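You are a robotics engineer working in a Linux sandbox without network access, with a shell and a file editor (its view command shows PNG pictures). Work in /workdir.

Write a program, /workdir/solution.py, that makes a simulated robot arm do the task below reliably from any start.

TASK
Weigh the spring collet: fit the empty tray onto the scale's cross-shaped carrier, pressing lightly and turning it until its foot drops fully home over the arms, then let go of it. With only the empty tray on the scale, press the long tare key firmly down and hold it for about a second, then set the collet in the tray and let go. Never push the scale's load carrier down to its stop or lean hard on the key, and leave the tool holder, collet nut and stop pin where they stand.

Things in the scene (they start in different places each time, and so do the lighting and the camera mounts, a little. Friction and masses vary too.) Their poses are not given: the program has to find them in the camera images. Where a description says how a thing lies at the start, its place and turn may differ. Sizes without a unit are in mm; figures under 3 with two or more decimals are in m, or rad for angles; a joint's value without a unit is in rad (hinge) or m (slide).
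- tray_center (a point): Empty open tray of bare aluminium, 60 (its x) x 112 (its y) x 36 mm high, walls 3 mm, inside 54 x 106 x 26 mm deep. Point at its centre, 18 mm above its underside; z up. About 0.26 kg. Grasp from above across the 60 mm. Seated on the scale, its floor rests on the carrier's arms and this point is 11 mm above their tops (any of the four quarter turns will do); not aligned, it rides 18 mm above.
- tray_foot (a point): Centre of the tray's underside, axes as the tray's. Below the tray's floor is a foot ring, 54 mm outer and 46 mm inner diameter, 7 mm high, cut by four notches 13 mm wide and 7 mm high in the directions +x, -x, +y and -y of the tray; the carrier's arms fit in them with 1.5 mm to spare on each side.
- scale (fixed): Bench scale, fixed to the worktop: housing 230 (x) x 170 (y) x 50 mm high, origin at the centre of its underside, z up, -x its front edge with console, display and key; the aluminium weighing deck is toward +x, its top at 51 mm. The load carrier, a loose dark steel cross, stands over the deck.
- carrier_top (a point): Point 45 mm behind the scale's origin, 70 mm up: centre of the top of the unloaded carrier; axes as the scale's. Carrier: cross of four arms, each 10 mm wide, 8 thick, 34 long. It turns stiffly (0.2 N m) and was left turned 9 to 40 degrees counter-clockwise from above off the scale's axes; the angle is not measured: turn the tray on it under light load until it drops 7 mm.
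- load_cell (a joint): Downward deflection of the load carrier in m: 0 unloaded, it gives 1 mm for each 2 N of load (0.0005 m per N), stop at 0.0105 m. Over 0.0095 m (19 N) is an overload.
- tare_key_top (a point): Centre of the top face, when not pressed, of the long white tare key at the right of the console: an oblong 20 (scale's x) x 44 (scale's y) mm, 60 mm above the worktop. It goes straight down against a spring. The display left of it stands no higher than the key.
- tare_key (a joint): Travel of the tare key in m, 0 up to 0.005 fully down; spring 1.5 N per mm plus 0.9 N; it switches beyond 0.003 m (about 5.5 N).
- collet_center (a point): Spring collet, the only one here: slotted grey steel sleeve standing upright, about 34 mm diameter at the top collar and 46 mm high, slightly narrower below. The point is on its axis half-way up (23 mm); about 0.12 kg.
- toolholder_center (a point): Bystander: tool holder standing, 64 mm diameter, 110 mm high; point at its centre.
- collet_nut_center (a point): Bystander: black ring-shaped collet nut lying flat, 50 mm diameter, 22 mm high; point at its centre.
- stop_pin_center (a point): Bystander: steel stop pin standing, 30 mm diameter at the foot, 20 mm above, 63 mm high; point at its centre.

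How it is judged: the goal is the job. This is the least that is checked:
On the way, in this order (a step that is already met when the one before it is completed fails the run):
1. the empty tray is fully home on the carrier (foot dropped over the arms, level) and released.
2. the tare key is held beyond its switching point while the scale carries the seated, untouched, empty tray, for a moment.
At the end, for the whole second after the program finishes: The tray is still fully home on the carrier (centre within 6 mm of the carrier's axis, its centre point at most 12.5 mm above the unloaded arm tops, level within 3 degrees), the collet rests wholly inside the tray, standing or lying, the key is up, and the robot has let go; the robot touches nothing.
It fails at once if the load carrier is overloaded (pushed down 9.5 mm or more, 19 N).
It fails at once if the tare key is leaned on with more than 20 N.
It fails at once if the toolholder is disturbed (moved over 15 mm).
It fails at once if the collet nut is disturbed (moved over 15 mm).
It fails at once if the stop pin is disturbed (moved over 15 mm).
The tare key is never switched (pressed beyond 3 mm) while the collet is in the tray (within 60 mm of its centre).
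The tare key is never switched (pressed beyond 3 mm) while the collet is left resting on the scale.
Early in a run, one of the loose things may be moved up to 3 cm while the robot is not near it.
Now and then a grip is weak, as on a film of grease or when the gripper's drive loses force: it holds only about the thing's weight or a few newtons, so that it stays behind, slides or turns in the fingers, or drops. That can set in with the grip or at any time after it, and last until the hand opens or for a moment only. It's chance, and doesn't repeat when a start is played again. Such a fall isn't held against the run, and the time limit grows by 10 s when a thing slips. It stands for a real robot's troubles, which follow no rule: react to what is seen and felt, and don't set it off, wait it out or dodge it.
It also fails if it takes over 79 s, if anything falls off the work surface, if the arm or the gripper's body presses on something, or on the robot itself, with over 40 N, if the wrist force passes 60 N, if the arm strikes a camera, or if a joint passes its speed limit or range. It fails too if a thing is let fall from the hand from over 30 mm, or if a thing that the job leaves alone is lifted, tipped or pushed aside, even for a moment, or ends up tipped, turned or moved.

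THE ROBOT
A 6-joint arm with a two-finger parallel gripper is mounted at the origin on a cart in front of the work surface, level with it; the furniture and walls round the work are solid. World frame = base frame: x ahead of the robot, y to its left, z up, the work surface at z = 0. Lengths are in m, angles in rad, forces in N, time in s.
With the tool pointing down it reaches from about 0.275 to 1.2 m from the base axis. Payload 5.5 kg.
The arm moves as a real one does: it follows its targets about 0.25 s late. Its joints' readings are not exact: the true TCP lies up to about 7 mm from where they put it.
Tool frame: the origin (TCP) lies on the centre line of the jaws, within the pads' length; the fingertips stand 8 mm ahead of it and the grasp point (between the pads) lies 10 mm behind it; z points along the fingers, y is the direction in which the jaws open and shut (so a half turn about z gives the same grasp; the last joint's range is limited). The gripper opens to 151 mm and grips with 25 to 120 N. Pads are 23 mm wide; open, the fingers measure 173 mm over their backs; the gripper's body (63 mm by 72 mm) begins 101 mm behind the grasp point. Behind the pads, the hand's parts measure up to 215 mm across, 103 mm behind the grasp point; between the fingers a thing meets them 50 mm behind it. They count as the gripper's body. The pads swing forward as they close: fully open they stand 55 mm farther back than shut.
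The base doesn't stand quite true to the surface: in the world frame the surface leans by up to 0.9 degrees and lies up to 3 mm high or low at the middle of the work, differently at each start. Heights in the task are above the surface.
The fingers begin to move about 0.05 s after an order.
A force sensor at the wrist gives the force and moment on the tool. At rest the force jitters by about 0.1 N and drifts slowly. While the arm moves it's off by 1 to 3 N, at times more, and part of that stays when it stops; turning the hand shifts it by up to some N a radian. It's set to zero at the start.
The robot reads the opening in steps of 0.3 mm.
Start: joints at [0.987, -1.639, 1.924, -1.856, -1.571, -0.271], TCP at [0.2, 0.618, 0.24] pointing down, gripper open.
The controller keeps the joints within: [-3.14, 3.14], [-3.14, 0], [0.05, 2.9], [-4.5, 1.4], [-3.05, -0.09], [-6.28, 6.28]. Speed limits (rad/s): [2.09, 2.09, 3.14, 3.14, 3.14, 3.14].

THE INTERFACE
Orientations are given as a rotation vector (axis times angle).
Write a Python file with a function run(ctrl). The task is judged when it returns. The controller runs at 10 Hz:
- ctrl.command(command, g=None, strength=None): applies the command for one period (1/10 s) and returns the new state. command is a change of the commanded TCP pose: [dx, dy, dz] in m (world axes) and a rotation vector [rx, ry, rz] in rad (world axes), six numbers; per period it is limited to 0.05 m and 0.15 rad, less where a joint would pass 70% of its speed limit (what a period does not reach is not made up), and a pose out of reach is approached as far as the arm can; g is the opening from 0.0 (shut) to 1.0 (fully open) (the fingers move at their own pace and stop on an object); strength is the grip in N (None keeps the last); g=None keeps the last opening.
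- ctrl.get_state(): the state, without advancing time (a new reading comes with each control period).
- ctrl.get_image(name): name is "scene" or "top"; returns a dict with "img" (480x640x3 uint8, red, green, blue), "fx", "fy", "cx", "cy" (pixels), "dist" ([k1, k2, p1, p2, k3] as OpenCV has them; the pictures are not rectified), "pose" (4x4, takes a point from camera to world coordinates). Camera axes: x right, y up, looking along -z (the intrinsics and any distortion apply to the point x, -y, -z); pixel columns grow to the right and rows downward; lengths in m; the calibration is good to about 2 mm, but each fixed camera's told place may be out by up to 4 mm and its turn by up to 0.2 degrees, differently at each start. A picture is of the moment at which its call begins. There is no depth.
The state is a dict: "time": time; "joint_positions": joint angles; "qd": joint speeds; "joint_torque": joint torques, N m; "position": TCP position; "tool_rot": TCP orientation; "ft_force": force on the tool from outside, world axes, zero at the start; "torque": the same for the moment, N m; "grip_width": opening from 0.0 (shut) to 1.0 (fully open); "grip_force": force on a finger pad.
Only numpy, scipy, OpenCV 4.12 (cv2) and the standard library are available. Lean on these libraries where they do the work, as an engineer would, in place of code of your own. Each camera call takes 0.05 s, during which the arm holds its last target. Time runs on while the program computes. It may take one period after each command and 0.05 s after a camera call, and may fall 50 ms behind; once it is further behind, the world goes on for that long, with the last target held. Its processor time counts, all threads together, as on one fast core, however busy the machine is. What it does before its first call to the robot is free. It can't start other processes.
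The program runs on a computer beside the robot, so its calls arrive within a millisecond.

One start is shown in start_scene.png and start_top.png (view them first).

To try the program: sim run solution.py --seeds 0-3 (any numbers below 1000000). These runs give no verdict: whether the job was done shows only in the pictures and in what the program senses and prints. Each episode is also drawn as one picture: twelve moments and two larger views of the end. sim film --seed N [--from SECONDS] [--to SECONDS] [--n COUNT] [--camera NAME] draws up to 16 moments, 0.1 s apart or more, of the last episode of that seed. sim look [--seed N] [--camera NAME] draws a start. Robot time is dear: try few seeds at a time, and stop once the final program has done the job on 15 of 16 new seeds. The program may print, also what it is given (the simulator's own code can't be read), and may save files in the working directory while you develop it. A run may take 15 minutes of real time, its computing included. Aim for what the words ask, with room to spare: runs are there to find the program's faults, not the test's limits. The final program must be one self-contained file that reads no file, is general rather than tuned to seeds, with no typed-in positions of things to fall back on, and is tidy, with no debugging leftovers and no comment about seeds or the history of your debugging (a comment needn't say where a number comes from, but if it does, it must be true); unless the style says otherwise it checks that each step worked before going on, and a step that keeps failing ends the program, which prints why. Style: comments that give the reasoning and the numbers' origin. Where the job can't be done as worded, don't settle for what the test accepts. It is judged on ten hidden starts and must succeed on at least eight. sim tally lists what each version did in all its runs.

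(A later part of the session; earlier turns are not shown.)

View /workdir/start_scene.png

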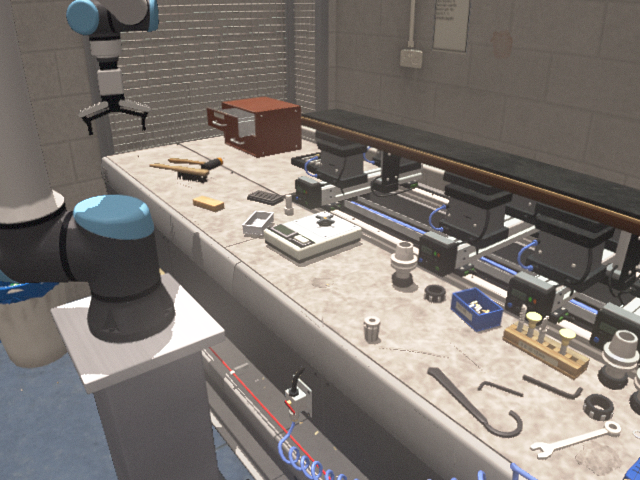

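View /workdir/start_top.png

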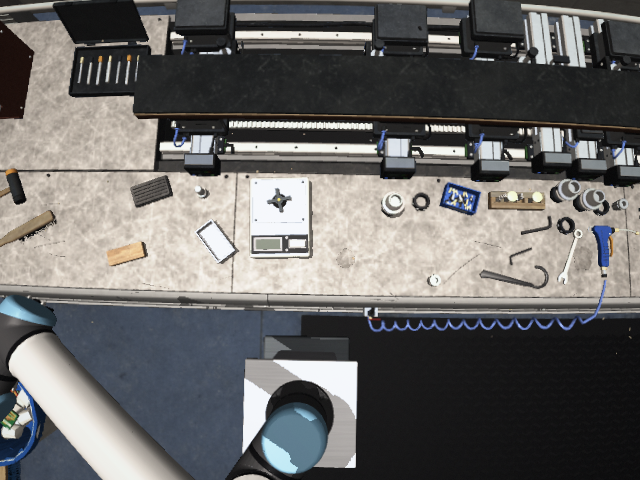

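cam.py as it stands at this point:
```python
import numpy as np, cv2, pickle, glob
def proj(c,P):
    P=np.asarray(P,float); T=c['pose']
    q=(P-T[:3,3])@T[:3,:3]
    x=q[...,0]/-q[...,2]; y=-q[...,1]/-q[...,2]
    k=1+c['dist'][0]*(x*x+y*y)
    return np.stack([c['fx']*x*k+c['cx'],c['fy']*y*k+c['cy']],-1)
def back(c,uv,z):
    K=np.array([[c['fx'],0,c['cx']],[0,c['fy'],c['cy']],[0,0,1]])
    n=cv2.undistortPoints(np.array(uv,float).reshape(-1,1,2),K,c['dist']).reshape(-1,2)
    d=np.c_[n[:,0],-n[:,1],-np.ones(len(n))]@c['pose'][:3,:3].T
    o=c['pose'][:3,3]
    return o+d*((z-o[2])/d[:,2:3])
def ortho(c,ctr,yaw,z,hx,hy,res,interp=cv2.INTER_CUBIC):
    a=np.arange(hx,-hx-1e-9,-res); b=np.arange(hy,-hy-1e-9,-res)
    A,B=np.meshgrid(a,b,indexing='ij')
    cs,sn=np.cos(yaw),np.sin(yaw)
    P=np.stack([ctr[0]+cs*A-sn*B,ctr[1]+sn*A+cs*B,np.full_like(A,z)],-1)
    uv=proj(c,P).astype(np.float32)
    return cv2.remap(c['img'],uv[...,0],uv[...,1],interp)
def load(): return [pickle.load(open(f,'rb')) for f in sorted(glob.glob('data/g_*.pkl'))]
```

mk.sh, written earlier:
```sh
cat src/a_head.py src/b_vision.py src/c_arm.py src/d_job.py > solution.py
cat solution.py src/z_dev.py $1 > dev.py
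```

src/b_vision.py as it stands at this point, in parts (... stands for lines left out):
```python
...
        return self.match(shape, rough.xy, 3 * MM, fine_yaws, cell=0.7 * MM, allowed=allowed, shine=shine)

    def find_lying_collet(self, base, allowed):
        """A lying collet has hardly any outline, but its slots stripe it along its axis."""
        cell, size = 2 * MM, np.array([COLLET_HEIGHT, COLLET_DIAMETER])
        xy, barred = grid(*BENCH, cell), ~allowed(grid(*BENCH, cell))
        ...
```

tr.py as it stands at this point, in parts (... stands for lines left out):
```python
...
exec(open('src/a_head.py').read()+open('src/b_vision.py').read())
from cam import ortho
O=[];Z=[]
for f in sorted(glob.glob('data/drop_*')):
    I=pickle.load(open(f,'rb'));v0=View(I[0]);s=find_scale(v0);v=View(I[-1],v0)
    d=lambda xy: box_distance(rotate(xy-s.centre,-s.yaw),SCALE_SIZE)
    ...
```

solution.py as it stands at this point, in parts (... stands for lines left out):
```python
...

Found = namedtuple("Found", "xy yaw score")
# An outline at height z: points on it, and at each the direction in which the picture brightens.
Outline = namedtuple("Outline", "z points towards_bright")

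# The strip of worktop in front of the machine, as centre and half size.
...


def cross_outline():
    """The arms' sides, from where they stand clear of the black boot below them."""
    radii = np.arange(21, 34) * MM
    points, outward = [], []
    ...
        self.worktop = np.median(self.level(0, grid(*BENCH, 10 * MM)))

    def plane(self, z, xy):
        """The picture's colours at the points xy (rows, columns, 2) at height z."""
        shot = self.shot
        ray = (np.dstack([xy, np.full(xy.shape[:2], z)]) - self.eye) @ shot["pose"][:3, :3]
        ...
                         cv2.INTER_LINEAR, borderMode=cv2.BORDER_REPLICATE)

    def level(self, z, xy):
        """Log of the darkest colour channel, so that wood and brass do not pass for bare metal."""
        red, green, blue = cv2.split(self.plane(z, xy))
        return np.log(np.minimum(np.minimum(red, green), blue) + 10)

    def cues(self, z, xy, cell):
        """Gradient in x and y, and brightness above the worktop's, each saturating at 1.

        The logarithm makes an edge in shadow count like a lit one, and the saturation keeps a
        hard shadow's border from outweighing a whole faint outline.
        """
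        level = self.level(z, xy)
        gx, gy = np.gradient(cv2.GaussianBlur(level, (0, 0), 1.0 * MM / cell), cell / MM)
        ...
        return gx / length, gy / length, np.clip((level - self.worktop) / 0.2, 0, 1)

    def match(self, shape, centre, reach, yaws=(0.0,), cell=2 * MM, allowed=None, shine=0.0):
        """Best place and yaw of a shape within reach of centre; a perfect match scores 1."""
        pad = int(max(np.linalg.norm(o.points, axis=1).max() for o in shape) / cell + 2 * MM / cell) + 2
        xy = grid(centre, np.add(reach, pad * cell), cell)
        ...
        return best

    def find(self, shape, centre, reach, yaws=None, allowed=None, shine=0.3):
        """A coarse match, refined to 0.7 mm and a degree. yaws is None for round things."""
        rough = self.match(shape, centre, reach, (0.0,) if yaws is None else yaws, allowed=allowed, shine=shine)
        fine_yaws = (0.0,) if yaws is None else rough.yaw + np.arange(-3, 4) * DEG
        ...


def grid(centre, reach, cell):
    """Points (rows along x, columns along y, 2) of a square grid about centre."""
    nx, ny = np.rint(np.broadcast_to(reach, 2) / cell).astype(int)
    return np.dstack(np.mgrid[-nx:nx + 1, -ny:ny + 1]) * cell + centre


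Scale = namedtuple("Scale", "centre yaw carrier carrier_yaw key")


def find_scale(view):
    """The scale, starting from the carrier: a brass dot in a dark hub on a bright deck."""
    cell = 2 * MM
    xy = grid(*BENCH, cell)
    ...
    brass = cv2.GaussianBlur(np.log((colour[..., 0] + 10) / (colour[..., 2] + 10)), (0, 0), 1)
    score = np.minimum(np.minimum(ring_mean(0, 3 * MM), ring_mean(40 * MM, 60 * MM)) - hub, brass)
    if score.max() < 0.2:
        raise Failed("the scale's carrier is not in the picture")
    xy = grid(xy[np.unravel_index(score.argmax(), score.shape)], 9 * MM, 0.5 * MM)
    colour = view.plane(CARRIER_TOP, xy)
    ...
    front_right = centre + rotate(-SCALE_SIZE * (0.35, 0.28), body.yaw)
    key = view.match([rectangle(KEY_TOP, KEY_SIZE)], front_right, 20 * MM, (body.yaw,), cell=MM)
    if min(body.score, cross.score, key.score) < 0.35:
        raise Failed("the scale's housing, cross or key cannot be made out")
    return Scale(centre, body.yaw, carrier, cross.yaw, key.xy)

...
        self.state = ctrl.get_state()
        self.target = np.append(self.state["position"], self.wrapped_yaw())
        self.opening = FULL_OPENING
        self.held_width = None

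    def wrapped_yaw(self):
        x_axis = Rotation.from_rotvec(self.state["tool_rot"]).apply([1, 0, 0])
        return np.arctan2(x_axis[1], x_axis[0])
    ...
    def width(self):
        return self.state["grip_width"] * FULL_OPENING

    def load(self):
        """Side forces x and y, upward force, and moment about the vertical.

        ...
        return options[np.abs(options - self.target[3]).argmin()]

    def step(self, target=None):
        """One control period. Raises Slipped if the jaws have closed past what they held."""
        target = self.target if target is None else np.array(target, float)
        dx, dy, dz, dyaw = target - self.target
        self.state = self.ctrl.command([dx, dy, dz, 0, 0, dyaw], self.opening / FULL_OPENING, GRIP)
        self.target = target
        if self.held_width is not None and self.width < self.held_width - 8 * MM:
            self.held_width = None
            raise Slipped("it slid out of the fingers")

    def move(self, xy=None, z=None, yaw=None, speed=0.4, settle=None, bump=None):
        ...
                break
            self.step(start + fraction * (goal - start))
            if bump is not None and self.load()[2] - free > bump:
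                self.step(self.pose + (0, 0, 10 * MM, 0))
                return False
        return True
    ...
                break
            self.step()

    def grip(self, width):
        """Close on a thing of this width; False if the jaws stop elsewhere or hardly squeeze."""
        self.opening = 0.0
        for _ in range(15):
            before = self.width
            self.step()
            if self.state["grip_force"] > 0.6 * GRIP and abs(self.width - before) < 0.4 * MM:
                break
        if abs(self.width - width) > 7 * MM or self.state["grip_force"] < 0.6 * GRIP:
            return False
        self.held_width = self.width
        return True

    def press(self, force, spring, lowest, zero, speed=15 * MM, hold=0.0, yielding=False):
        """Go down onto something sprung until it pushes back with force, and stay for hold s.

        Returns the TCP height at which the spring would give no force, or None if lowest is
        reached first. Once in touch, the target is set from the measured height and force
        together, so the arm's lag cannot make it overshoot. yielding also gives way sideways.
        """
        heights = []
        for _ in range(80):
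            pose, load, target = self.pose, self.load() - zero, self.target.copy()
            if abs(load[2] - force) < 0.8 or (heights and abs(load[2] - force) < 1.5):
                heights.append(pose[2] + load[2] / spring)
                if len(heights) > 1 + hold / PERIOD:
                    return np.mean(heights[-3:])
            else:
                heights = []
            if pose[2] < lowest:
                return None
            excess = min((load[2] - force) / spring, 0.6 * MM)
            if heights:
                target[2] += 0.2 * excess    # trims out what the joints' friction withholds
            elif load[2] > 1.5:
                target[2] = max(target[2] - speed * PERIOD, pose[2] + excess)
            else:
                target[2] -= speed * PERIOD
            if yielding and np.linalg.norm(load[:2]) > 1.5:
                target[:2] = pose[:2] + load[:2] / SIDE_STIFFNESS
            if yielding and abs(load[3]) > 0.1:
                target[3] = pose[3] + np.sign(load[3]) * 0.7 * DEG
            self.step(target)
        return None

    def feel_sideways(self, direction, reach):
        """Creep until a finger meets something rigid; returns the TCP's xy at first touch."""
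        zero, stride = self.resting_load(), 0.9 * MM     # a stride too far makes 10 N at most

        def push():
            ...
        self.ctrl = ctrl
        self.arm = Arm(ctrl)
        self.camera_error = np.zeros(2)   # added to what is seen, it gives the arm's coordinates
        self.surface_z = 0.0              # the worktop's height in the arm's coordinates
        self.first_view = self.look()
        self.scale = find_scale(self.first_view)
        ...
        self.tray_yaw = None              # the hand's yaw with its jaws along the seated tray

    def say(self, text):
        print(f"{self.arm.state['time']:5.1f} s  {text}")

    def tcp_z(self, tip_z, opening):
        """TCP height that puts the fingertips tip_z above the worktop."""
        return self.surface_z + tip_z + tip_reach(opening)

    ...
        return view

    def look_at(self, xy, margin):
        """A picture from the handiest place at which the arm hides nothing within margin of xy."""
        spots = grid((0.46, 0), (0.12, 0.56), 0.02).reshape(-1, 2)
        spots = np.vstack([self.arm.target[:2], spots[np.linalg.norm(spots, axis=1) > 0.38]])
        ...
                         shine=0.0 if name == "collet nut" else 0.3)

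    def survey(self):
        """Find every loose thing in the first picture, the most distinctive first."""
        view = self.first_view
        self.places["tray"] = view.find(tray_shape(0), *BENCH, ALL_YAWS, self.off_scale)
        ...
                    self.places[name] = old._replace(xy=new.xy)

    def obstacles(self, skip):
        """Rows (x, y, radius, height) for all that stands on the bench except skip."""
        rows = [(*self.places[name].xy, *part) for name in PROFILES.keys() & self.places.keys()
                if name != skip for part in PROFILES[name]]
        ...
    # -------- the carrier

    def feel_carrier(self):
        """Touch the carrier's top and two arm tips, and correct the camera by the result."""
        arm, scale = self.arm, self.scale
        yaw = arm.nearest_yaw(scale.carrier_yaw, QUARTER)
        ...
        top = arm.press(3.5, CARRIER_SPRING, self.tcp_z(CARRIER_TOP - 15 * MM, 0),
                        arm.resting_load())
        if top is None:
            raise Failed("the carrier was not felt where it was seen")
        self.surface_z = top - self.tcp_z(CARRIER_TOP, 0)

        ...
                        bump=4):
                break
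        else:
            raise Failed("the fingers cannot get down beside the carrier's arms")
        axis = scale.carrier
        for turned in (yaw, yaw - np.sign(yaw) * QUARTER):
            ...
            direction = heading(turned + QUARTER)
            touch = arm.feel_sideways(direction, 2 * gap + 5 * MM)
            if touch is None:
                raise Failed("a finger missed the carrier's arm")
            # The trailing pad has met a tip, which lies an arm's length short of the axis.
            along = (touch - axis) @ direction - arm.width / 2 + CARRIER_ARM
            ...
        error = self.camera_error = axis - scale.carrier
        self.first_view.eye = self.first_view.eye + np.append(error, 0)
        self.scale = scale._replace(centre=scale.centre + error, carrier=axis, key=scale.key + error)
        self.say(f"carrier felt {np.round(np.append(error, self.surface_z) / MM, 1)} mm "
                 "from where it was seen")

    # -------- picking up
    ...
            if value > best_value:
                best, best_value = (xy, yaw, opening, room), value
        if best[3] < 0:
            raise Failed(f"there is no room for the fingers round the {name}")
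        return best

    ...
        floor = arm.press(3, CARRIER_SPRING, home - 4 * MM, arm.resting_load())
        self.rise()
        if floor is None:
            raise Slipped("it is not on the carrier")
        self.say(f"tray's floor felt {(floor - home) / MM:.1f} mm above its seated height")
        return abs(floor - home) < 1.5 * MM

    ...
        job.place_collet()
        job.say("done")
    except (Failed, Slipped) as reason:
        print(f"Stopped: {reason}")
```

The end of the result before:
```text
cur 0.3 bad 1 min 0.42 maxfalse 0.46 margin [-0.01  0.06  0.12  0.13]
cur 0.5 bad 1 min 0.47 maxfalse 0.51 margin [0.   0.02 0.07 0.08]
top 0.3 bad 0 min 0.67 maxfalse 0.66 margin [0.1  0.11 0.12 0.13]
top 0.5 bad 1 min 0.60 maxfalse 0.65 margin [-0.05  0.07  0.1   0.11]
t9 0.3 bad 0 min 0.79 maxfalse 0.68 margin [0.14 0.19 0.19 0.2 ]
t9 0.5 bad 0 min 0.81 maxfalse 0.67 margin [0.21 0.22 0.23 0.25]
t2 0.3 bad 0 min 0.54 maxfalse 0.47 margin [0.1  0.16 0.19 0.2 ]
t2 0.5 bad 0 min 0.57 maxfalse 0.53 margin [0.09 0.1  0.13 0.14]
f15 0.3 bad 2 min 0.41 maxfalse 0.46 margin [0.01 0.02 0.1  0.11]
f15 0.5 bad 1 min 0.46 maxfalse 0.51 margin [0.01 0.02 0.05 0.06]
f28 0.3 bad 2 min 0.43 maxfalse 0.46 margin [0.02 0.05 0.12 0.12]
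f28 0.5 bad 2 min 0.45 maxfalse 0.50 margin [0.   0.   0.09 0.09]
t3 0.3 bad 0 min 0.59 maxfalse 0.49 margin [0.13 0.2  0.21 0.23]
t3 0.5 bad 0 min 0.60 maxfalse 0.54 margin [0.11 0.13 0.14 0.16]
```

```bash
cd /workdir; cat > src/b_vision.py <<'E'
# ---------------------------------------------------------------------------------- seeing

# base: height of what the thing rests on. lying: only the collet can lie.
Found = namedtuple("Found", "xy yaw score base lying", defaults=(0.0, False))
# An outline at height z: points on it, and at each the direction in which the picture brightens.
Outline = namedtuple("Outline", "z points towards_bright")
# shine: share of the score that goes to being brighter than the worktop instead of to the edges.
Shape = namedtuple("Shape", "outlines shine")

# The strip of worktop between its front edge and the machine, as centre and half size.
BENCH = (np.array([0.505, 0.0]), np.array([0.165, 0.56]))
ALL_YAWS = np.arange(0, 180, 5) * DEG


def grid(centre, reach, cell):
    """Points (rows along x, columns along y, 2) of a square grid about centre."""
    nx, ny = np.rint(np.broadcast_to(reach, 2) / cell).astype(int)
    return np.dstack(np.mgrid[-nx:nx + 1, -ny:ny + 1]) * cell + centre


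def circle(z, radius, bright_inside=True):
    angles = np.linspace(0, 2 * np.pi, int(2 * np.pi * radius / MM), endpoint=False)
    outward = heading(angles).T
    return Outline(z, radius * outward, -outward if bright_inside else outward)


def rectangle(z, size, centre=(0, 0), bright_inside=True):
    points, outward = [], []
    for axis, sign in product((0, 1), (-1, 1)):
        along = np.arange(-size[1 - axis] / 2 + MM, size[1 - axis] / 2 - MM / 2, MM)
        side = np.empty((len(along), 2))
        side[:, axis], side[:, 1 - axis] = sign * size[axis] / 2, along
        points.append(side + centre)
        outward.append(np.tile(sign * np.eye(2)[axis], (len(along), 1)))
    return Outline(z, np.vstack(points), np.vstack(outward) * (-1 if bright_inside else 1))


def cross_shape():
    """The arms' sides, from where they stand clear of the black boot below them."""
    radii = np.arange(21, 34) * MM
    points, outward = [], []
    for turn, side in product(np.arange(4) * QUARTER, (-1, 1)):
        points.append(rotate(np.c_[radii, np.full(len(radii), side * 5 * MM)], turn))
        outward.append(rotate(np.tile([0, side], (len(radii), 1)), turn))
    return Shape([Outline(CARRIER_TOP, np.vstack(points), np.vstack(outward))], 0.0)


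def collet_shape(base):
    """The standing collet's top. On the white scale, being bright tells nothing."""
    top = base + COLLET_HEIGHT
    return Shape([circle(top, 16.5 * MM), circle(top, 7.5 * MM, False)], 0.0 if base else 0.3)


def tray_shape(base):
    """The rim. On the white scale only shaded walls show, the outer or the inner one of a side."""
    outer = rectangle(base + TRAY_TOP, TRAY_SIZE + 1 * MM)
    inner = rectangle(base + TRAY_TOP, TRAY_SIZE - 7 * MM, bright_inside=False)
    return Shape([outer, inner], 0.0) if base else Shape([outer], 0.3)


# Bare metal that faces up is brighter than what lies round it. Radii and heights are as they
# show in the pictures.
BYSTANDER_SHAPES = {
    "tool holder": Shape([circle(72 * MM, 31 * MM), circle(110 * MM, 18 * MM)], 0.3),
    "collet nut": Shape([circle(22 * MM, 25 * MM, False), circle(22 * MM, 16 * MM)], 0.0),
    "stop pin": Shape([circle(63 * MM, 9 * MM)], 0.5),
}


class View:
    """One picture of the top camera, searched in level planes."""

    def __init__(self, shot, correction=(0, 0), before=None):
        """correction is added to every xy seen. With a View before, only what differs is seen."""
        self.shot, self.before = shot, before
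        self.image = shot["img"].astype(np.float32)
        self.eye = shot["pose"][:3, 3] + np.append(correction, 0)
        self.worktop = np.median(self.level(0, grid(*BENCH, 10 * MM)))

    def plane(self, z, xy):
        """The picture's colours at the points xy (rows, columns, 2) at height z."""
        shot = self.shot
        ray = (np.dstack([xy, np.full(xy.shape[:2], z)]) - self.eye) @ shot["pose"][:3, :3]
        x, y = -ray[..., 0] / ray[..., 2], ray[..., 1] / ray[..., 2]
        # OpenCV's lens model, written out because projectPoints is slow for whole grids.
        k1, k2, p1, p2, k3 = shot["dist"]
        r2 = x * x + y * y
        radial = 1 + r2 * (k1 + r2 * (k2 + r2 * k3))
        u = shot["cx"] + shot["fx"] * (x * radial + 2 * p1 * x * y + p2 * (r2 + 2 * x * x))
        v = shot["cy"] + shot["fy"] * (y * radial + 2 * p2 * x * y + p1 * (r2 + 2 * y * y))
        return cv2.remap(self.image, u.astype(np.float32), v.astype(np.float32),
                         cv2.INTER_LINEAR, borderMode=cv2.BORDER_REPLICATE)

    def level(self, z, xy):
        """Log of the darkest colour channel, so that wood and brass do not pass for bare metal."""
        red, green, blue = cv2.split(self.plane(z, xy))
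        return np.log(np.minimum(np.minimum(red, green), blue) + 10)

    def cues(self, z, xy, cell):
        """Gradient in x and y, and brightness above the worktop's, each saturating at 1.

        The logarithm makes an edge in shadow count like a lit one, and the saturation keeps a
        hard shadow's border from outweighing a whole faint outline.
        """
        level = self.level(z, xy)
        gx, gy = np.gradient(cv2.GaussianBlur(level, (0, 0), 1 * MM / cell), cell / MM)
        length = np.hypot(gx, gy) + 0.02    # so that the worktop's mottling stays well below 1
        cues = gx / length, gy / length, np.clip((level - self.worktop) / 0.2, 0, 1)
        if self.before is None:
            return cues
        change = cv2.GaussianBlur(np.abs(level - self.before.level(z, xy)), (0, 0), 2 * MM / cell)
        return [cue * (change > 0.04) for cue in cues]    # the picture's noise is below 0.01

    def match(self, shape, centre, reach, yaws, cell, allowed=None):
        """Best place and yaw of a shape within reach of centre; a perfect match scores 1."""
        extent = max(np.linalg.norm(outline.points, axis=1).max() for outline in shape.outlines)
        pad = int((extent + 2 * MM) / cell) + 2
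        xy = grid(centre, np.add(reach, pad * cell), cell)
        cues = {z: self.cues(z, xy, cell) for z in {outline.z for outline in shape.outlines}}
        count = sum(len(outline.points) for outline in shape.outlines)
        xy = xy[pad:-pad, pad:-pad]
        penalty = 0.0 if allowed is None else 1.0 * ~allowed(xy)
        best = Found(np.asarray(centre), 0.0, -np.inf)
        for yaw in yaws:
            score = -penalty
            for outline in shape.outlines:
                points, normals = rotate(outline.points, yaw), rotate(outline.towards_bright, yaw)
                on_edge, on_face = (tuple(np.rint(p / cell).astype(int).T + pad)
                                    for p in (points, points + 2 * MM * normals))
                kernels = np.zeros((3, 2 * pad + 1, 2 * pad + 1), np.float32)
                np.add.at(kernels[0], on_edge, normals[:, 0] * (1 - shape.shine))
                np.add.at(kernels[1], on_edge, normals[:, 1] * (1 - shape.shine))
                np.add.at(kernels[2], on_face, shape.shine)
                for cue, kernel in zip(cues[outline.z], kernels / count):
                    if kernel.any():
                        score = score + cv2.matchTemplate(cue, kernel, cv2.TM_CCORR)
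            peak = np.unravel_index(score.argmax(), score.shape)
            if score[peak] > best.score:
                best = Found(xy[peak], yaw, float(score[peak]))
        return best

    def find(self, shape, centre, reach, allowed, yaws=(0.0,)):
        """A coarse match, refined to 0.7 mm and a degree."""
        rough = self.match(shape, centre, reach, yaws, 2 * MM, allowed)
        if len(yaws) > 1:
            yaws = rough.yaw + np.arange(-3, 4) * DEG
        return self.match(shape, rough.xy, 3 * MM, yaws, 0.7 * MM, allowed)

    def find_lying_collet(self, base, centre, reach, allowed):
        """A lying collet has hardly any outline, but its slots stripe it along its axis."""
        cell, size = 2 * MM, np.array([COLLET_HEIGHT, COLLET_DIAMETER])
        xy = grid(centre, np.add(reach, 40 * MM), cell)
        penalty = 1.0 * ~(allowed(xy) & (np.abs(xy - centre) <= reach).all(axis=2))
        gx, gy, _ = self.cues(base + 0.75 * COLLET_DIAMETER, xy, cell)
        best = Found(np.asarray(centre), 0.0, -np.inf)
        for yaw in np.arange(0, 180, 10) * DEG:
            outside = box_distance(rotate(grid((0, 0), 40 * MM, cell), -yaw), size)
            body, border = outside <= 0, (outside > 3 * MM) & (outside < 9 * MM)
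            across = (gy * np.cos(yaw) - gx * np.sin(yaw)).astype(np.float32) ** 2
            kernel = body / body.sum() - 0.5 * border / border.sum()
            score = cv2.filter2D(across, -1, kernel) - penalty
            peak = np.unravel_index(score.argmax(), score.shape)
            if score[peak] > best.score:
                best = Found(xy[peak], yaw, float(score[peak]), base, True)
        # The stripes in the middle give the axis better than the box, which shadows distort.
        middle = np.linalg.norm(xy - best.xy, axis=2) < 13 * MM
        return best._replace(yaw=np.angle(((gx + 1j * gy)[middle] ** 2).sum()) / 2 + QUARTER)

    def coloured_clutter(self):
        """Points of the bench covered by strongly coloured things (parts bin, wooden block)."""
        xy = grid(*BENCH, 4 * MM)
        colour = self.plane(20 * MM, xy) + 10
        tint = np.log(colour[..., 0] / colour[..., 2])
        odd = (np.abs(tint - np.median(tint)) > 0.25).astype(np.uint8)
        odd = cv2.morphologyEx(odd, cv2.MORPH_OPEN, np.ones((3, 3), np.uint8))
        return xy[odd > 0]


Scale = namedtuple("Scale", "centre yaw carrier carrier_yaw key")


def find_scale(view):
    """The scale, starting from the carrier: a brass dot in a dark hub on a bright deck."""
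    cell = 2 * MM
    xy = grid(*BENCH, cell)
    colour = view.plane(CARRIER_TOP, xy)
    level = np.log(colour.mean(axis=2) + 10)

    def ring_mean(inner, outer):
        radius = np.linalg.norm(grid((0, 0), outer, cell), axis=2)
        ring = ((radius >= inner) & (radius <= outer)).astype(np.float32)
        return cv2.filter2D(level, -1, ring / ring.sum())

    hub = ring_mean(8 * MM, 16 * MM)
    brass = cv2.GaussianBlur(np.log((colour[..., 0] + 10) / (colour[..., 2] + 10)), (0, 0), 1)
    score = np.minimum(np.minimum(ring_mean(0, 3 * MM), ring_mean(40 * MM, 60 * MM)) - hub, brass)
    if score.max() < 0.15:
        raise Failed("the scale's carrier is not in the picture")
    xy = grid(xy[np.unravel_index(score.argmax(), score.shape)], 9 * MM, 0.5 * MM)
    colour = view.plane(CARRIER_TOP, xy)
    dot = colour[..., 0] - colour[..., 2]
    dot = np.maximum(dot - 0.3 * dot.max(), 0)
    carrier = np.tensordot(dot, xy, 2) / dot.sum()

    # The housing's edges are rounded, so its lit top is a little smaller than the housing.
    housing = Shape([rectangle(50 * MM, SCALE_SIZE - 4 * MM, (-SCALE_TO_CARRIER, 0))], 0.0)
    yaw = view.match(housing, carrier, 4 * MM, np.arange(-90, 90, 3) * DEG, 3 * MM).yaw
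    body = view.match(housing, carrier, 4 * MM, yaw + np.arange(-2, 2.1, 0.5) * DEG, 1.5 * MM)
    centre = carrier - SCALE_TO_CARRIER * heading(body.yaw)

    # The carrier is left 9 to 40 degrees off; a few more either way allow for the fit's error.
    cross = view.match(cross_shape(), carrier, 0, body.yaw + np.arange(4, 45.1, 0.5) * DEG, 0.5 * MM)
    front_right = centre + rotate(-SCALE_SIZE * (0.35, 0.28), body.yaw)
    key = view.match(Shape([rectangle(KEY_TOP, KEY_SIZE)], 0.0), front_right, 20 * MM,
                     (body.yaw,), 1 * MM)
    if min(body.score, cross.score, key.score) < 0.3:
        raise Failed("the scale's housing, cross or key cannot be made out")
    return Scale(centre, body.yaw, carrier, cross.yaw, key.xy)


E
python3 - <<'E'
s=open('src/c_arm.py').read()
s=s.replace("""        self.held_width = None

    def wrapped""","""        self.held_width = self.held_force = None

    def wrapped""")
s=s.replace('''    def load(self):''','''    @property
    def weak(self):
        """Whether the squeeze has fallen off since the thing was gripped."""
        return self.state["grip_force"] < 0.6 * self.held_force

    def load(self):''')
s=s.replace('''Raises Slipped if the jaws have closed past what they held.''','''Raises Slipped once the jaws run on past what they held.''')
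s=s.replace('''        if self.held_width is not None and self.width < self.held_width - 8 * MM:
            self.held_width = None
''','''        empty = self.state["grip_force"] < 1 or self.width < 2 * MM
        if self.held_width is not None and self.width < self.held_width - 8 * MM and empty:
            self.held_width = None
''')
a=s.index('    def grip(');b=s.index('    def press(')
s=s[:a]+'''    def grip(self, width):
        """Close on a thing of this width that is standing on something; a limp grip is redone.

        Under load the opening reads up to 5 mm off the thing's true width.
        """
        for _ in range(3):
            self.opening, still = 0.0, 0
            for _ in range(15):
                before = self.width
                self.step()
                still = still + 1 if abs(self.width - before) < 0.4 * MM else 0
                if still == 2:
                    break
            if abs(self.width - width) > 8 * MM:
                raise Slipped(f"the jaws closed to {self.width / MM:.0f} mm, not {width / MM:.0f}")
            if self.state["grip_force"] > 0.75 * GRIP:
                self.held_width, self.held_force = self.width, self.state["grip_force"]
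                return
            self.open(width + 12 * MM)
        raise Slipped("the jaws keep gripping without force")

'''+s[b:]
a=s.index('        heights = []\n        for _ in range(80)');b=s.index('            if yielding and np.linalg')
s=s[:a]+'''        heights = []
        for _ in range(80):
            pose, load, target = self.pose, self.load() - zero, self.target.copy()
            # The pads' own reading keeps the wrist sensor's noise from passing for a touch.
            touching = load[2] > 1.2 and self.state["grip_force"] > 0.2
            excess = min((load[2] - force) / spring, 0.6 * MM)
            if touching and abs(load[2] - force) < (1.5 if heights else 0.8):
                heights.append(pose[2] + load[2] / spring)
                if len(heights) > 1 + hold / PERIOD:
                    return np.mean(heights[-3:])
            else:
                heights = []
            if pose[2] < lowest:
                break
            if len(heights) > 3:
                target[2] += 0.2 * excess    # trims out what the joints' friction withholds
            elif touching:
                target[2] = max(target[2] - speed * PERIOD, pose[2] + excess)
            else:
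                target[2] -= speed * PERIOD
'''+s[b:]
s=s.replace('''            self.step(target)
        return None
''','''            self.step(target)
        self.step(np.append(self.target[:2], (self.pose[2], self.target[3])))
        return None
''')
s=s.replace("self.step(self.pose + (0, 0, 10 * MM, 0))","self.step(self.pose + (0, 0, 3 * MM, 0))")
open('src/c_arm.py','w').write(s)
E
cat > src/d_job.py <<'E'
# ---------------------------------------------------------------------------------- the job

TRAVEL_Z = 0.14                 # TCP height at which shut fingers clear the tool holder by 22 mm
LIGHT_LOAD = 5.0                # a quarter of the overload; its drag cannot turn the carrier
SEATED_FLOOR = CARRIER_TOP - FOOT_HEIGHT + TRAY_FLOOR
SEATED_RIM = CARRIER_TOP - FOOT_HEIGHT + TRAY_TOP
WIDTH, LENGTH = 0, 1            # the tray's axes, as indices of TRAY_SIZE
# Openings round the tray on the carrier. The wide one also swings the pads up over its ends.
ROOMY_OPENING = (96 * MM, 134 * MM)
# Things as stacks of (radius, height); the shoulders' heights are read from the pictures.
PROFILES = {
    "tool holder": [(32 * MM, 75 * MM), (24 * MM, 110 * MM)],
    "collet nut": [(25 * MM, 22 * MM)],
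    "collet": [(17 * MM, 46 * MM)],
    "stop pin": [(15 * MM, 28 * MM), (10 * MM, 63 * MM)],
}
# Least scores that count as found: each lies between those of true and of false matches in
# test pictures.
TRAY_ON_BENCH, TRAY_ON_SCALE = 0.68, 0.36
COLLET_ON_BENCH, COLLET_ON_SCALE, COLLET_LYING = 0.6, 0.45, 0.22

# One way to take hold of a thing. shift: from its centre, along the hand's x. cost: how much
# room, in m, another way must lose before this one is preferred.
Grasp = namedtuple("Grasp", "yaw width tip_z shift cost")


class Job:
    def __init__(self, ctrl):
        self.ctrl = ctrl
        self.arm = Arm(ctrl)
        self.start_pose = self.arm.target.copy()
        self.correction = np.zeros(2)     # added to what is seen, it gives the arm's coordinates
        self.surface_z = 0.0              # the worktop's height in the arm's coordinates
        self.first_view = self.look()
        self.scale = find_scale(self.first_view)
        self.places = {}                  # where each loose thing was last seen
        self.clutter = np.zeros((0, 2))
        self.tray_yaw = None              # of the tray on the carrier

    def say(self, text):
        print(f"{self.arm.state['time']:5.1f} s  {text}")

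    def tcp_z(self, tip_z, opening):
        """TCP height that puts the fingertips tip_z above the worktop."""
        return self.surface_z + tip_z + tip_reach(opening)

    def rise(self):
        self.arm.move(z=max(self.arm.target[2], self.surface_z + TRAVEL_Z))

    def back_off(self, name, reason):
        """After a slip: part the jaws just enough to be free of the thing, and go up."""
        self.say(f"{name}: {reason}")
        self.arm.open(min(self.arm.width + 16 * MM, FULL_OPENING))
        self.rise()

    # -------- looking

    def look(self):
        return View(self.ctrl.get_image("top"), self.correction)

    def look_at(self, xy, margin):
        """A picture from the handiest place at which the arm hides nothing within margin of xy."""
        spots = grid((0.46, 0), (0.12, 0.56), 0.02).reshape(-1, 2)
        spots = np.vstack([self.arm.target[:2], spots[np.linalg.norm(spots, axis=1) > 0.38]])
        hidden = np.maximum(margin - sight_margin(self.first_view.eye, spots, TRAVEL_Z, xy), 0)
        way = np.linalg.norm(spots - spots[0], axis=1) + 1.2 * np.linalg.norm(spots - xy, axis=1)
        self.rise()
        self.arm.move(spots[(way + 100 * hidden).argmin()], settle=10 * MM)
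        return self.look()

    def overview(self):
        """The whole bench from the start pose, and a View of what differs from the first picture.

        There the arm hides nothing and casts the shadow that it did at first.
        """
        arm, pose = self.arm, self.start_pose
        self.rise()
        arm.open(FULL_OPENING, wait=False)
        if arm.target[1] < 0:
            arm.move((0.48, 0.1))         # a straight line would pass too near the base
        arm.move(pose[:2], pose[2], arm.nearest_yaw(pose[3], np.pi), settle=2 * MM)
        view = self.look()
        self.refresh(view, BYSTANDER_SHAPES)
        return view, View(view.shot, self.correction, before=self.first_view)

    def from_scale(self, xy):
        return box_distance(rotate(xy - self.scale.centre, -self.scale.yaw), SCALE_SIZE)

    def from_tray(self, xy):
        tray = self.places["tray"]
        return box_distance(rotate(xy - tray.xy, -tray.yaw), TRAY_SIZE)

    def free_for(self, name):
        """Test for places on the bench where a round thing would not overlap another known one."""
        def allowed(xy):
            free = (self.from_scale(xy) > 15 * MM) & (self.from_tray(xy) > 12 * MM)
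            for other in (PROFILES.keys() & self.places.keys()) - {name}:
                distance = np.linalg.norm(xy - self.places[other].xy, axis=-1)
                free &= distance > PROFILES[other][0][0] + 10 * MM
            return free
        return allowed

    def find_round(self, view, name, centre, reach):
        shape = collet_shape(0) if name == "collet" else BYSTANDER_SHAPES[name]
        return view.find(shape, centre, reach, self.free_for(name))

    def find_tray_on_bench(self, view, centre, reach):
        return view.find(tray_shape(0), centre, reach,
                         lambda xy: self.from_scale(xy) > TRAY_SIZE[WIDTH] / 2 - 5 * MM, ALL_YAWS)

    def survey(self):
        """Find every loose thing in the first picture, the most distinctive first."""
        view = self.first_view
        self.places["tray"] = self.find_tray_on_bench(view, *BENCH)
        for name in PROFILES:
            self.places[name] = self.find_round(view, name, *BENCH)
        clutter = view.coloured_clutter()
        self.clutter = clutter[self.from_scale(clutter) > 10 * MM]

    def refresh(self, view, names):
        """Find things anew, as any may have been moved 3 cm; False if one is not clearly seen."""
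        all_seen = True
        for name in names:
            old = self.places[name]
            new = self.find_round(view, name, old.xy, 34 * MM)
            if new.score > 0.85 * old.score:
                self.places[name] = old._replace(xy=new.xy)
            else:
                all_seen = False
        return all_seen

    def look_again(self, name, find, least, margin):
        """Check a thing and its close neighbours just before the grasp; False if in doubt."""
        xy = self.places[name].xy
        view = self.look_at(xy, margin)
        for _ in range(5):
            found = find(view, xy, 60 * MM)
            if found.score < least:
                break
            if np.linalg.norm(found.xy - xy) < 3 * MM:
                self.places[name] = found
                return self.refresh(view, [other for other in PROFILES if other != name and
                                           np.linalg.norm(self.places[other].xy - xy) < margin])
            # It has been moved, so make sure that it has come to rest.
            xy = found.xy
            self.arm.step()
            self.arm.step()
            view = self.look()
        return False

    def obstacles(self, skip):
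        """Rows (x, y, radius, height) for all that stands on the bench except skip."""
        scale, tray = self.scale, self.places["tray"]
        rows = [(*self.places[name].xy, *part)
                for name in PROFILES if name != skip for part in PROFILES[name]]
        rows += [(*xy, 3 * MM, 45 * MM) for xy in self.clutter]
        rows += [(*scale.carrier, CARRIER_ARM, CARRIER_TOP), (*scale.key, 24 * MM, KEY_TOP)]
        boxes = [(scale.centre, scale.yaw, SCALE_SIZE, DECK_TOP)]
        if skip != "tray":
            boxes.append((tray.xy, tray.yaw, TRAY_SIZE, tray.base + TRAY_TOP))
        for centre, yaw, size, height in boxes:
            rows += [(*xy, 0, height) for xy in rotate(rectangle(0, size).points[::5], yaw) + centre]
        return np.array(rows)

    # -------- the carrier

    def feel_carrier(self):
        """Touch the carrier's top and two arm tips, and correct the camera by the result."""
        arm, scale = self.arm, self.scale
        yaw = arm.nearest_yaw(scale.carrier_yaw, QUARTER)
        arm.open(0, wait=False)
        arm.move(scale.carrier, TRAVEL_Z, yaw)
        # Arm and worktop together can be 12 mm out in height.
        arm.move(z=self.tcp_z(CARRIER_TOP + 14 * MM, 0), settle=1 * MM)
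        top = arm.press(3.5, CARRIER_SPRING, self.tcp_z(CARRIER_TOP - 15 * MM, 0),
                        arm.resting_load())
        if top is None:
            raise Failed("the carrier was not felt where it was seen")
        self.surface_z = top - self.tcp_z(CARRIER_TOP, 0)

        # Straddle the cross, with the fingertips between the deck and the arms' tops.
        for gap in (14 * MM, 22 * MM):
            arm.move(z=top + 5 * MM)
            arm.open(2 * (CARRIER_ARM + gap))
            if arm.move(z=self.tcp_z(DECK_TOP + 8 * MM, arm.width), speed=0.035, settle=1 * MM,
                        bump=3):
                break
        else:
            raise Failed("the fingers cannot get down beside the carrier's arms")
        axis = scale.carrier
        for turned in (yaw, yaw - np.copysign(QUARTER, yaw)):
            arm.move(axis, yaw=turned, settle=0.5 * MM)
            direction = heading(turned + QUARTER)
            touch = arm.feel_sideways(direction, 2 * gap + 5 * MM)
            if touch is None:
                raise Failed("a finger missed the carrier's arm")
            # The trailing pad has met a tip, which lies an arm's length short of the axis.
            axis = axis + ((touch - axis) @ direction - arm.width / 2 + CARRIER_ARM) * direction
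            arm.move(axis)

        error = self.correction = axis - scale.carrier
        self.first_view = View(self.first_view.shot, error)
        self.scale = scale._replace(centre=scale.centre + error, carrier=axis, key=scale.key + error)
        self.say(f"carrier felt {np.round(np.append(error, self.surface_z) / MM, 1)} mm "
                 "from where it was seen")

    # -------- picking up and carrying

    def choose_grasp(self, name, grasps):
        """The grasp and opening that leave most room, both to the thing and to its neighbours.

        More than 12 mm, several times the error left once the carrier is felt, gains nothing.
        """
        xy, obstacles = self.places[name].xy, self.obstacles(name)
        obstacles = obstacles[np.argsort(np.linalg.norm(obstacles[:, :2] - xy, axis=1))[:200]]
        options = []
        for grasp, gap in product(grasps, np.array([12, 10, 8, 6]) * MM):
            grasp = grasp._replace(yaw=self.arm.nearest_yaw(grasp.yaw, np.pi))
            hand, opening = xy + grasp.shift * heading(grasp.yaw), grasp.width + 2 * gap
            raised = grasp.tip_z + tip_reach(grasp.width) - tip_reach(opening)
            room = min(gap, hand_clearance(obstacles, hand, grasp.yaw, raised, opening),
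                       hand_clearance(obstacles, hand, grasp.yaw, grasp.tip_z, grasp.width))
            turning = 0.5 * MM * abs(grasp.yaw - self.arm.target[3])
            options.append((room - grasp.cost - turning, room, grasp, opening))
        _, room, grasp, opening = max(options, key=lambda option: option[0])
        if room < 1 * MM:
            raise Failed(f"there is no room for the fingers round the {name}")
        self.say(f"{name} at {np.round(xy, 3)}: gripping it across {grasp.width / MM:.0f} mm "
                 f"with {room / MM:.0f} mm of room")
        return grasp, opening

    def pick_up(self, name, grasps):
        """Grip a thing and ease it off its place; returns the grasp and the TCP's height on it."""
        arm, found = self.arm, self.places[name]
        grasp, opening = self.choose_grasp(name, grasps)
        arm.open(opening, wait=False)
        arm.move(found.xy + grasp.shift * heading(grasp.yaw), self.surface_z + TRAVEL_Z, grasp.yaw,
                 settle=3 * MM)
        arm.open(opening)
        gripping = self.tcp_z(grasp.tip_z, grasp.width)
        arm.move(z=gripping, speed=0.2, settle=1.5 * MM)
        arm.grip(grasp.width)
        # In the first 8 mm a failing grip can still be given up without a fall.
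        for _ in range(4):
            arm.step(arm.target + (0, 0, 2 * MM, 0))
            if arm.weak:
                raise Slipped("the grip went limp")
        return grasp, gripping - self.surface_z - found.base

    def carry(self, name, xy, yaw, grip_height, radius, underside):
        """Take the held thing to xy with its underside at least this high, and above all on the way.

        The 25 mm to spare allow for its having slid down to the fingertips.
        """
        arm, obstacles = self.arm, self.obstacles(name)
        path = np.linspace(arm.target[:2], xy, 30)[:, None]
        gaps = np.linalg.norm(path - obstacles[:, :2], axis=2).min(axis=0) - obstacles[:, 2]
        underside = obstacles[gaps < radius + 15 * MM, 3].max(initial=underside) + 25 * MM
        arm.move(z=self.surface_z + underside + grip_height, speed=0.2, settle=12 * MM)
        arm.move(xy, yaw=yaw, speed=0.3, settle=2 * MM)

    # -------- the tray

    def locate_tray(self, lost):
        if not lost and self.look_again("tray", self.find_tray_on_bench, TRAY_ON_BENCH, 0.12):
            return
        view, changes = self.overview()
        found = self.find_tray_on_bench(view, *BENCH)
        if found.score < TRAY_ON_BENCH:
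            # Fallen on the scale it lies on the deck, on the carrier or between the two.
            base = (DECK_TOP + CARRIER_TOP) / 2
            found = changes.find(tray_shape(base), self.scale.centre, 0.14,
                                 lambda xy: self.from_scale(xy) < 10 * MM, ALL_YAWS)
            if found.score < TRAY_ON_SCALE:
                raise Failed("the tray is not to be seen upright on the bench or the scale")
            found = found._replace(base=base)
        self.places["tray"] = found
        self.refresh(view, ["collet"])

    def set_tray_on_carrier(self):
        """Stand the tray on the arms, 30 degrees short of home; returns the axis it was held by."""
        arm, scale, tray = self.arm, self.scale, self.places["tray"]
        # Across its width and in the middle if there is room; else off centre, or by its ends.
        tip_z = tray.base + 18 * MM
        grasps = [Grasp(tray.yaw + QUARTER, TRAY_SIZE[WIDTH], tip_z, shift, 0.2 * abs(shift))
                  for shift in np.arange(-18, 19, 6) * MM]
        grasps.append(Grasp(tray.yaw, TRAY_SIZE[LENGTH], tip_z, 0.0, 4 * MM))
        grasp, grip_height = self.pick_up("tray", grasps)
        held = WIDTH if grasp.width == TRAY_SIZE[WIDTH] else LENGTH

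        yaw = arm.nearest_yaw(scale.carrier_yaw - 30 * DEG, QUARTER)
        self.carry("tray", scale.carrier + grasp.shift * heading(yaw), yaw, grip_height,
                   np.linalg.norm(TRAY_SIZE) / 2 + abs(grasp.shift), CARRIER_TOP)
        riding = self.surface_z + CARRIER_TOP + grip_height
        arm.move(z=riding + 25 * MM, speed=0.15, settle=3 * MM)
        hanging = arm.resting_load()
        # If it is not felt to land it has slid up the pads; the next grip finds out where it is.
        arm.press(TRAY_WEIGHT + 0.5, CARRIER_SPRING, riding - 13 * MM, hanging, speed=20 * MM)
        arm.open(ROOMY_OPENING[held])
        self.tray_yaw = yaw + (QUARTER if held == WIDTH else 0)
        self.say("tray set on the carrier")
        return held

    def grip_riding_tray(self, across):
        """Grip the tray on the carrier, which centres it that way; returns the free hand's load."""
        arm, opening = self.arm, ROOMY_OPENING[across]
        arm.open(opening, wait=False)
        above = self.tcp_z(CARRIER_TOP + TRAY_TOP + 10 * MM, opening)
        arm.move(z=max(arm.target[2], above), settle=6 * MM)
        arm.open(opening)
        yaw = arm.nearest_yaw(self.tray_yaw + (QUARTER if across == WIDTH else 0), np.pi)
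        arm.move(self.scale.carrier, above, yaw, settle=3 * MM)
        if not arm.move(z=self.tcp_z(CARRIER_TOP + 15 * MM, TRAY_SIZE[across]), speed=0.04,
                        settle=0.7 * MM, bump=3):
            raise Slipped("a finger came down on it")
        zero = arm.resting_load()
        arm.grip(TRAY_SIZE[across])
        return zero

    def sweep(self, home, end, zero):
        """Turn the loaded tray towards end. Returns what stopped it: "drop", "drag" or None."""
        arm, sense = self.arm, np.sign(end - self.arm.target[3])
        history = [arm.load()[2]] * 5
        for _ in range(45):
            # The notches line up over 6 degrees at best, so near home the turn is slow.
            stride = 1 * DEG if abs(arm.target[3] - home) < 12 * DEG else 2.5 * DEG
            arm.step(arm.target + (0, 0, 0, sense * min(stride, abs(end - arm.target[3]))))
            load = arm.load()
            if load[2] < np.median(history[-8:]) - LIGHT_LOAD / 2:
                # The carrier has sprung up into the notches, just inside their play.
                arm.step(np.append(arm.target[:3], arm.pose[3] + sense * 1 * DEG))
                return "drop"
            if abs(load[3] - zero[3]) > 0.15:
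                # A tray that sank in a weak grip shows only by nearing the carrier's 0.2 N m.
                arm.step(np.append(arm.target[:3], arm.pose[3] - sense * 2 * DEG))
                return "drag"
            if abs(end - arm.pose[3]) < 1 * DEG:
                break
            history.append(load[2])
        return None

    def turn_tray_home(self, across):
        """Grip the riding tray, turn it under light load until it drops, and let go."""
        arm, axis = self.arm, self.scale.carrier
        zero = self.grip_riding_tray(across)
        hanging = zero - (0, 0, TRAY_WEIGHT, 0)
        first_yaw, lowest = arm.target[3], arm.target[2] - 11 * MM
        home = arm.nearest_yaw(self.scale.carrier_yaw, QUARTER)
        riding = arm.press(LIGHT_LOAD, CARRIER_SPRING, lowest, hanging, speed=10 * MM)
        # The angle seen is good to a few degrees. Should a sweep across it find nothing, the
        # next ones go back and forth a little off the axis.
        for offset in [(0, 0), (1, 1), (-1, -1), (1, -1), (-1, 1)]:
            if riding is None:
                break
            arm.move(axis + rotate(offset, home) * 1.2 * MM, speed=0.01)
            stop = self.sweep(home, home + np.copysign(12 * DEG, home - arm.target[3]), zero)
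            if stop is None:
                continue
            seated = arm.press(LIGHT_LOAD, CARRIER_SPRING, lowest, hanging, speed=10 * MM,
                               yielding=True)
            depth = riding - (lowest if seated is None else seated)
            self.say(f"{stop} {(arm.target[3] - home) / DEG:.1f} degrees from the angle seen; "
                     f"the hand followed {depth / MM:.1f} mm down")
            if stop == "drag" or arm.weak or depth > FOOT_HEIGHT / 2:
                break
        self.tray_yaw += arm.target[3] - first_yaw
        arm.move(z=arm.target[2] + (LIGHT_LOAD - TRAY_WEIGHT) / CARRIER_SPRING)
        arm.open(ROOMY_OPENING[across])

    def tray_is_home(self):
        """Feel the released tray's floor, which stands 7 mm higher while the foot still rides.

        Unlike the drop felt in the hand, this does not depend on the grip having held.
        """
        arm = self.arm
        arm.move(z=self.tcp_z(CARRIER_TOP + TRAY_TOP + 10 * MM, 0), settle=25 * MM)
        arm.open(0)
        home = self.tcp_z(SEATED_FLOOR - TRAY_WEIGHT / CARRIER_SPRING, 0)
        arm.move(z=home + FOOT_HEIGHT + 3 * MM, speed=0.1, settle=1.5 * MM)
        # Softly, since a seated tray that is a little off centre meets a hard stop 2 mm lower.
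        floor = arm.press(2, CARRIER_SPRING, home - 3 * MM, arm.resting_load(), speed=8 * MM)
        self.rise()
        if floor is None:
            raise Slipped("it is not on the carrier")
        self.say(f"tray's floor felt {(floor - home) / MM:.1f} mm above its seated height")
        return floor - home < 1.5 * MM

    def seat_tray(self):
        held, lost = None, False
        for _ in range(5):
            try:
                if held is None:
                    self.locate_tray(lost)
                    held = self.set_tray_on_carrier()
                # Each grip is across the other axis than the last, so that both are centred.
                held = 1 - held
                self.turn_tray_home(held)
                if self.tray_is_home():
                    self.places["tray"] = Found(self.scale.carrier, self.tray_yaw, 1.0,
                                                CARRIER_TOP - FOOT_HEIGHT)
                    return
            except Slipped as reason:
                self.back_off("tray", reason)
                held, lost = None, self.has_left("tray")
        raise Failed("the tray did not go home on the carrier in five tries")

    def has_left(self, name):
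        """Whether a thing that slipped is to be sought anywhere but where it stood on the bench."""
        place = self.places[name]
        return place.base > 0 or place.lying or np.linalg.norm(self.arm.pose[:2] - place.xy) > 30 * MM

    # -------- the key

    def tare(self):
        """Hold the key for a second with 7.5 N: 4.4 mm down, past its switch, short of its stop."""
        arm, top = self.arm, self.tcp_z(KEY_TOP, 0)
        for _ in range(2):
            # The shut fingertips are nearly square, so any yaw will do.
            arm.move(self.scale.key, settle=10 * MM)
            arm.move(z=top + 6 * MM, speed=0.2, settle=1 * MM)
            zero = arm.resting_load()
            light = arm.press(2.5, KEY_SPRING, top - 7 * MM, zero, speed=10 * MM)
            firm = light and arm.press(7.5, KEY_SPRING, light - 7 * MM, zero, hold=1.0)
            travel = light - KEY_PRELOAD / KEY_SPRING - arm.pose[2] if firm else 0.0
            self.rise()
            self.say(f"tare key held {travel / MM:.1f} mm down")
            if travel > 3.5 * MM:
                return
        raise Failed("the tare key does not go down past its switching point")

    # -------- the collet

    def collet_in_tray(self, xy):
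        return self.from_tray(xy) < -COLLET_DIAMETER / 2

    def standing_in_tray(self, view):
        return view.find(collet_shape(SEATED_FLOOR), self.scale.carrier, 50 * MM,
                         self.collet_in_tray)._replace(base=SEATED_FLOOR)

    def locate_collet(self, lost):
        def find(view, centre, reach):
            return self.find_round(view, "collet", centre, reach)

        if not lost and self.look_again("collet", find, COLLET_ON_BENCH, 0.1):
            return
        view, changes = self.overview()
        scale = self.scale

        def on_deck(xy):
            return (self.from_scale(xy) < 0) & (self.from_tray(xy) > 15 * MM)

        standing = [
            (find(view, *BENCH), COLLET_ON_BENCH),
            (self.standing_in_tray(view), COLLET_ON_SCALE),
            (changes.find(collet_shape(DECK_TOP), scale.centre, 0.14, on_deck)
             ._replace(base=DECK_TOP), COLLET_ON_SCALE)]
        found, least = max(standing, key=lambda pair: pair[0].score - pair[1])
        if found.score < least:
            found = max(changes.find_lying_collet(0.0, *BENCH, self.free_for("collet")),
                        changes.find_lying_collet(DECK_TOP, scale.centre, 0.14, on_deck),
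                        changes.find_lying_collet(SEATED_FLOOR, scale.carrier, 50 * MM,
                                                  self.collet_in_tray),
                        key=lambda candidate: candidate.score)
            if found.score < COLLET_LYING:
                raise Failed("the collet is not to be seen on the bench or the scale")
        self.places["collet"] = found

    def set_collet_in_tray(self):
        arm, collet = self.arm, self.places["collet"]
        # In the tray the jaws must open along its length, for across it they have no room.
        if collet.lying:
            # Held by its ends it goes in lengthwise; held by its sides it just fits crosswise.
            grasps = [Grasp(collet.yaw + QUARTER, COLLET_HEIGHT, collet.base + 11 * MM, 0.0, 0.0),
                      Grasp(collet.yaw, COLLET_DIAMETER, collet.base + 9 * MM, 0.0, 8 * MM)]
        else:
            grasps = [Grasp(self.tray_yaw + turn, COLLET_DIAMETER, collet.base + 20 * MM, 0.0, 0.0)
                      for turn in np.arange(0, 180, 15) * DEG]
        grasp, grip_height = self.pick_up("collet", grasps)
        self.carry("collet", self.scale.carrier, arm.nearest_yaw(self.tray_yaw, np.pi), grip_height,
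                   45 * MM, SEATED_RIM)

        resting = self.surface_z + SEATED_FLOOR + grip_height
        arm.move(z=resting + 28 * MM, speed=0.06, settle=3 * MM, bump=3)
        hanging = arm.resting_load()
        if arm.move(z=resting + 7 * MM, speed=0.025, settle=1.5 * MM, bump=2.5):
            hanging = arm.resting_load()
        arm.press(COLLET_WEIGHT + 1, CARRIER_SPRING, resting - 10 * MM, hanging, speed=8 * MM)
        self.say(f"collet let go {(arm.pose[2] - resting) / MM:.1f} mm above the height expected")
        arm.open(grasp.width + 14 * MM)
        self.rise()

    def load_collet(self):
        self.locate_collet(lost=False)
        for _ in range(4):
            try:
                self.set_collet_in_tray()
                if self.standing_in_tray(self.look_at(self.scale.carrier, 0.07)).score > COLLET_ON_SCALE:
                    self.say("collet seen standing in the tray")
                    return
                lost = True
            except Slipped as reason:
                self.back_off("collet", reason)
                lost = self.has_left("collet")
            self.locate_collet(lost)
            if self.places["collet"].base == SEATED_FLOOR:
                self.say("collet seen in the tray")
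                return
        raise Failed("the collet did not get into the tray in four tries")


def run(ctrl):
    try:
        job = Job(ctrl)
        job.feel_carrier()
        job.survey()
        job.seat_tray()
        job.tare()
        job.load_collet()
    except Failed as reason:
        print(f"Stopped: {reason}")
E
sh mk.sh; cat > tr.py <<'E'
import pickle,glob
exec(open('solution.py').read())
from cam import load,ortho
for f in sorted(glob.glob('data/drop_*')):
    I=pickle.load(open(f,'rb'));v0=View(I[0]);s=find_scale(v0);v=View(I[-1],before=v0)
    print(v.find_lying_collet(0,np.array([.45,.3]),0.12,lambda xy:xy[...,1]>0.2))
E
python3 tr.py; sim run dev.py --seeds 20,26,15,27
```

```text
Found(xy=array([0.428, 0.302]), yaw=np.float32(1.7199359), score=0.29904705286026, base=0, lying=True)
Found(xy=array([0.378, 0.284]), yaw=np.float32(1.5199858), score=0.35312533378601074, base=0, lying=True)
Found(xy=array([0.502, 0.254]), yaw=np.float32(1.827771), score=0.32516053318977356, base=0, lying=True)
Found(xy=array([0.388, 0.228]), yaw=np.float32(1.6389225), score=0.2928159832954407, base=0, lying=True)
seed 20: ran (63.61 s, 0.76 s of it while the program computed)
  peaks (forces smoothed over 0.04 s; joint_speed as a share of its limit): {'wrist_N': 12.81, 'joint_speed': 0.43}
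  printed:
     13.6 s  carrier felt [3.6 2.3 6.4] mm from where it was seen
     15.7 s  tray at [ 0.406 -0.381]: gripping it across 60 mm with 12 mm of room
     25.1 s  tray set on the carrier
     31.9 s  drop -1.4 degrees from the angle seen; the hand followed 7.1 mm down
     37.1 s  tray's floor felt 0.3 mm above its seated height
     42.5 s  tare key held 4.2 mm down
     46.2 s  collet at [0.472 0.333]: gripping it across 34 mm with 12 mm of room
     56.9 s  collet let go 3.2 mm above the height expected
     62.2 s  collet seen in the tray
    log 0.3143
seed 26: ran (35.72 s, 1.12 s of it while the program computed)
  peaks (forces smoothed over 0.04 s; joint_speed as a share of its limit): {'wrist_N': 15.1, 'joint_speed': 0.43}
  printed:
     13.5 s  carrier felt [ 7.4 -5.1  2.4] mm from where it was seen
     15.5 s  tray at [ 0.499 -0.269]: gripping it across 112 mm with 12 mm of room
     25.0 s  tray set on the carrier
     30.1 s  tray: the jaws closed to 114 mm, not 60
    Stopped: the tray is not to be seen upright on the bench or the scale
    log 0.3044
seed 15: ran (58.22 s, 0.92 s of it while the program computed)
  peaks (forces smoothed over 0.04 s; joint_speed as a share of its limit): {'wrist_N': 12.82, 'joint_speed': 0.51}
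  printed:
     13.9 s  carrier felt [ 4.3 -4.4  1.6] mm from where it was seen
     15.7 s  tray at [0.36  0.278]: gripping it across 60 mm with 12 mm of room
     25.5 s  tray set on the carrier
     32.0 s  drop -3.4 degrees from the angle seen; the hand followed 6.8 mm down
     36.9 s  tray's floor felt 0.2 mm above its seated height
     42.4 s  tare key held 4.4 mm down
     43.0 s  collet at [ 0.58  -0.283]: gripping it across 34 mm with 8 mm of room
     52.4 s  collet let go 0.2 mm above the height expected
    Stopped: the collet is not to be seen on the bench or the scale
    log 0.2954
seed 27: ran (55.34 s, 0.59 s of it while the program computed)
  peaks (forces smoothed over 0.04 s; joint_speed as a share of its limit): {'wrist_N': 13.04, 'joint_speed': 0.43}
  printed:
     13.8 s  carrier felt [ 0.3 -0.6  8.7] mm from where it was seen
     15.8 s  tray at [ 0.467 -0.251]: gripping it across 60 mm with 12 mm of room
     24.8 s  tray set on the carrier
     31.4 s  drop -2.4 degrees from the angle seen; the hand followed 7.1 mm down
     36.4 s  tray's floor felt -0.6 mm above its seated height
     42.1 s  tare key held 4.0 mm down
     42.8 s  collet at [0.563 0.213]: gripping it across 34 mm with 12 mm of room
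     52.4 s  collet let go -3.7 mm above the height expected
     54.0 s  collet seen standing in the tray
    log 0.2944
seed 15 drawn, picture: /workdir/pics/film_42_15.png
seed 20 drawn, picture: /workdir/pics/film_42_20.png
seed 26 drawn, picture: /workdir/pics/film_42_26.png
seed 27 drawn, picture: /workdir/pics/film_42_27.png
4 run
```

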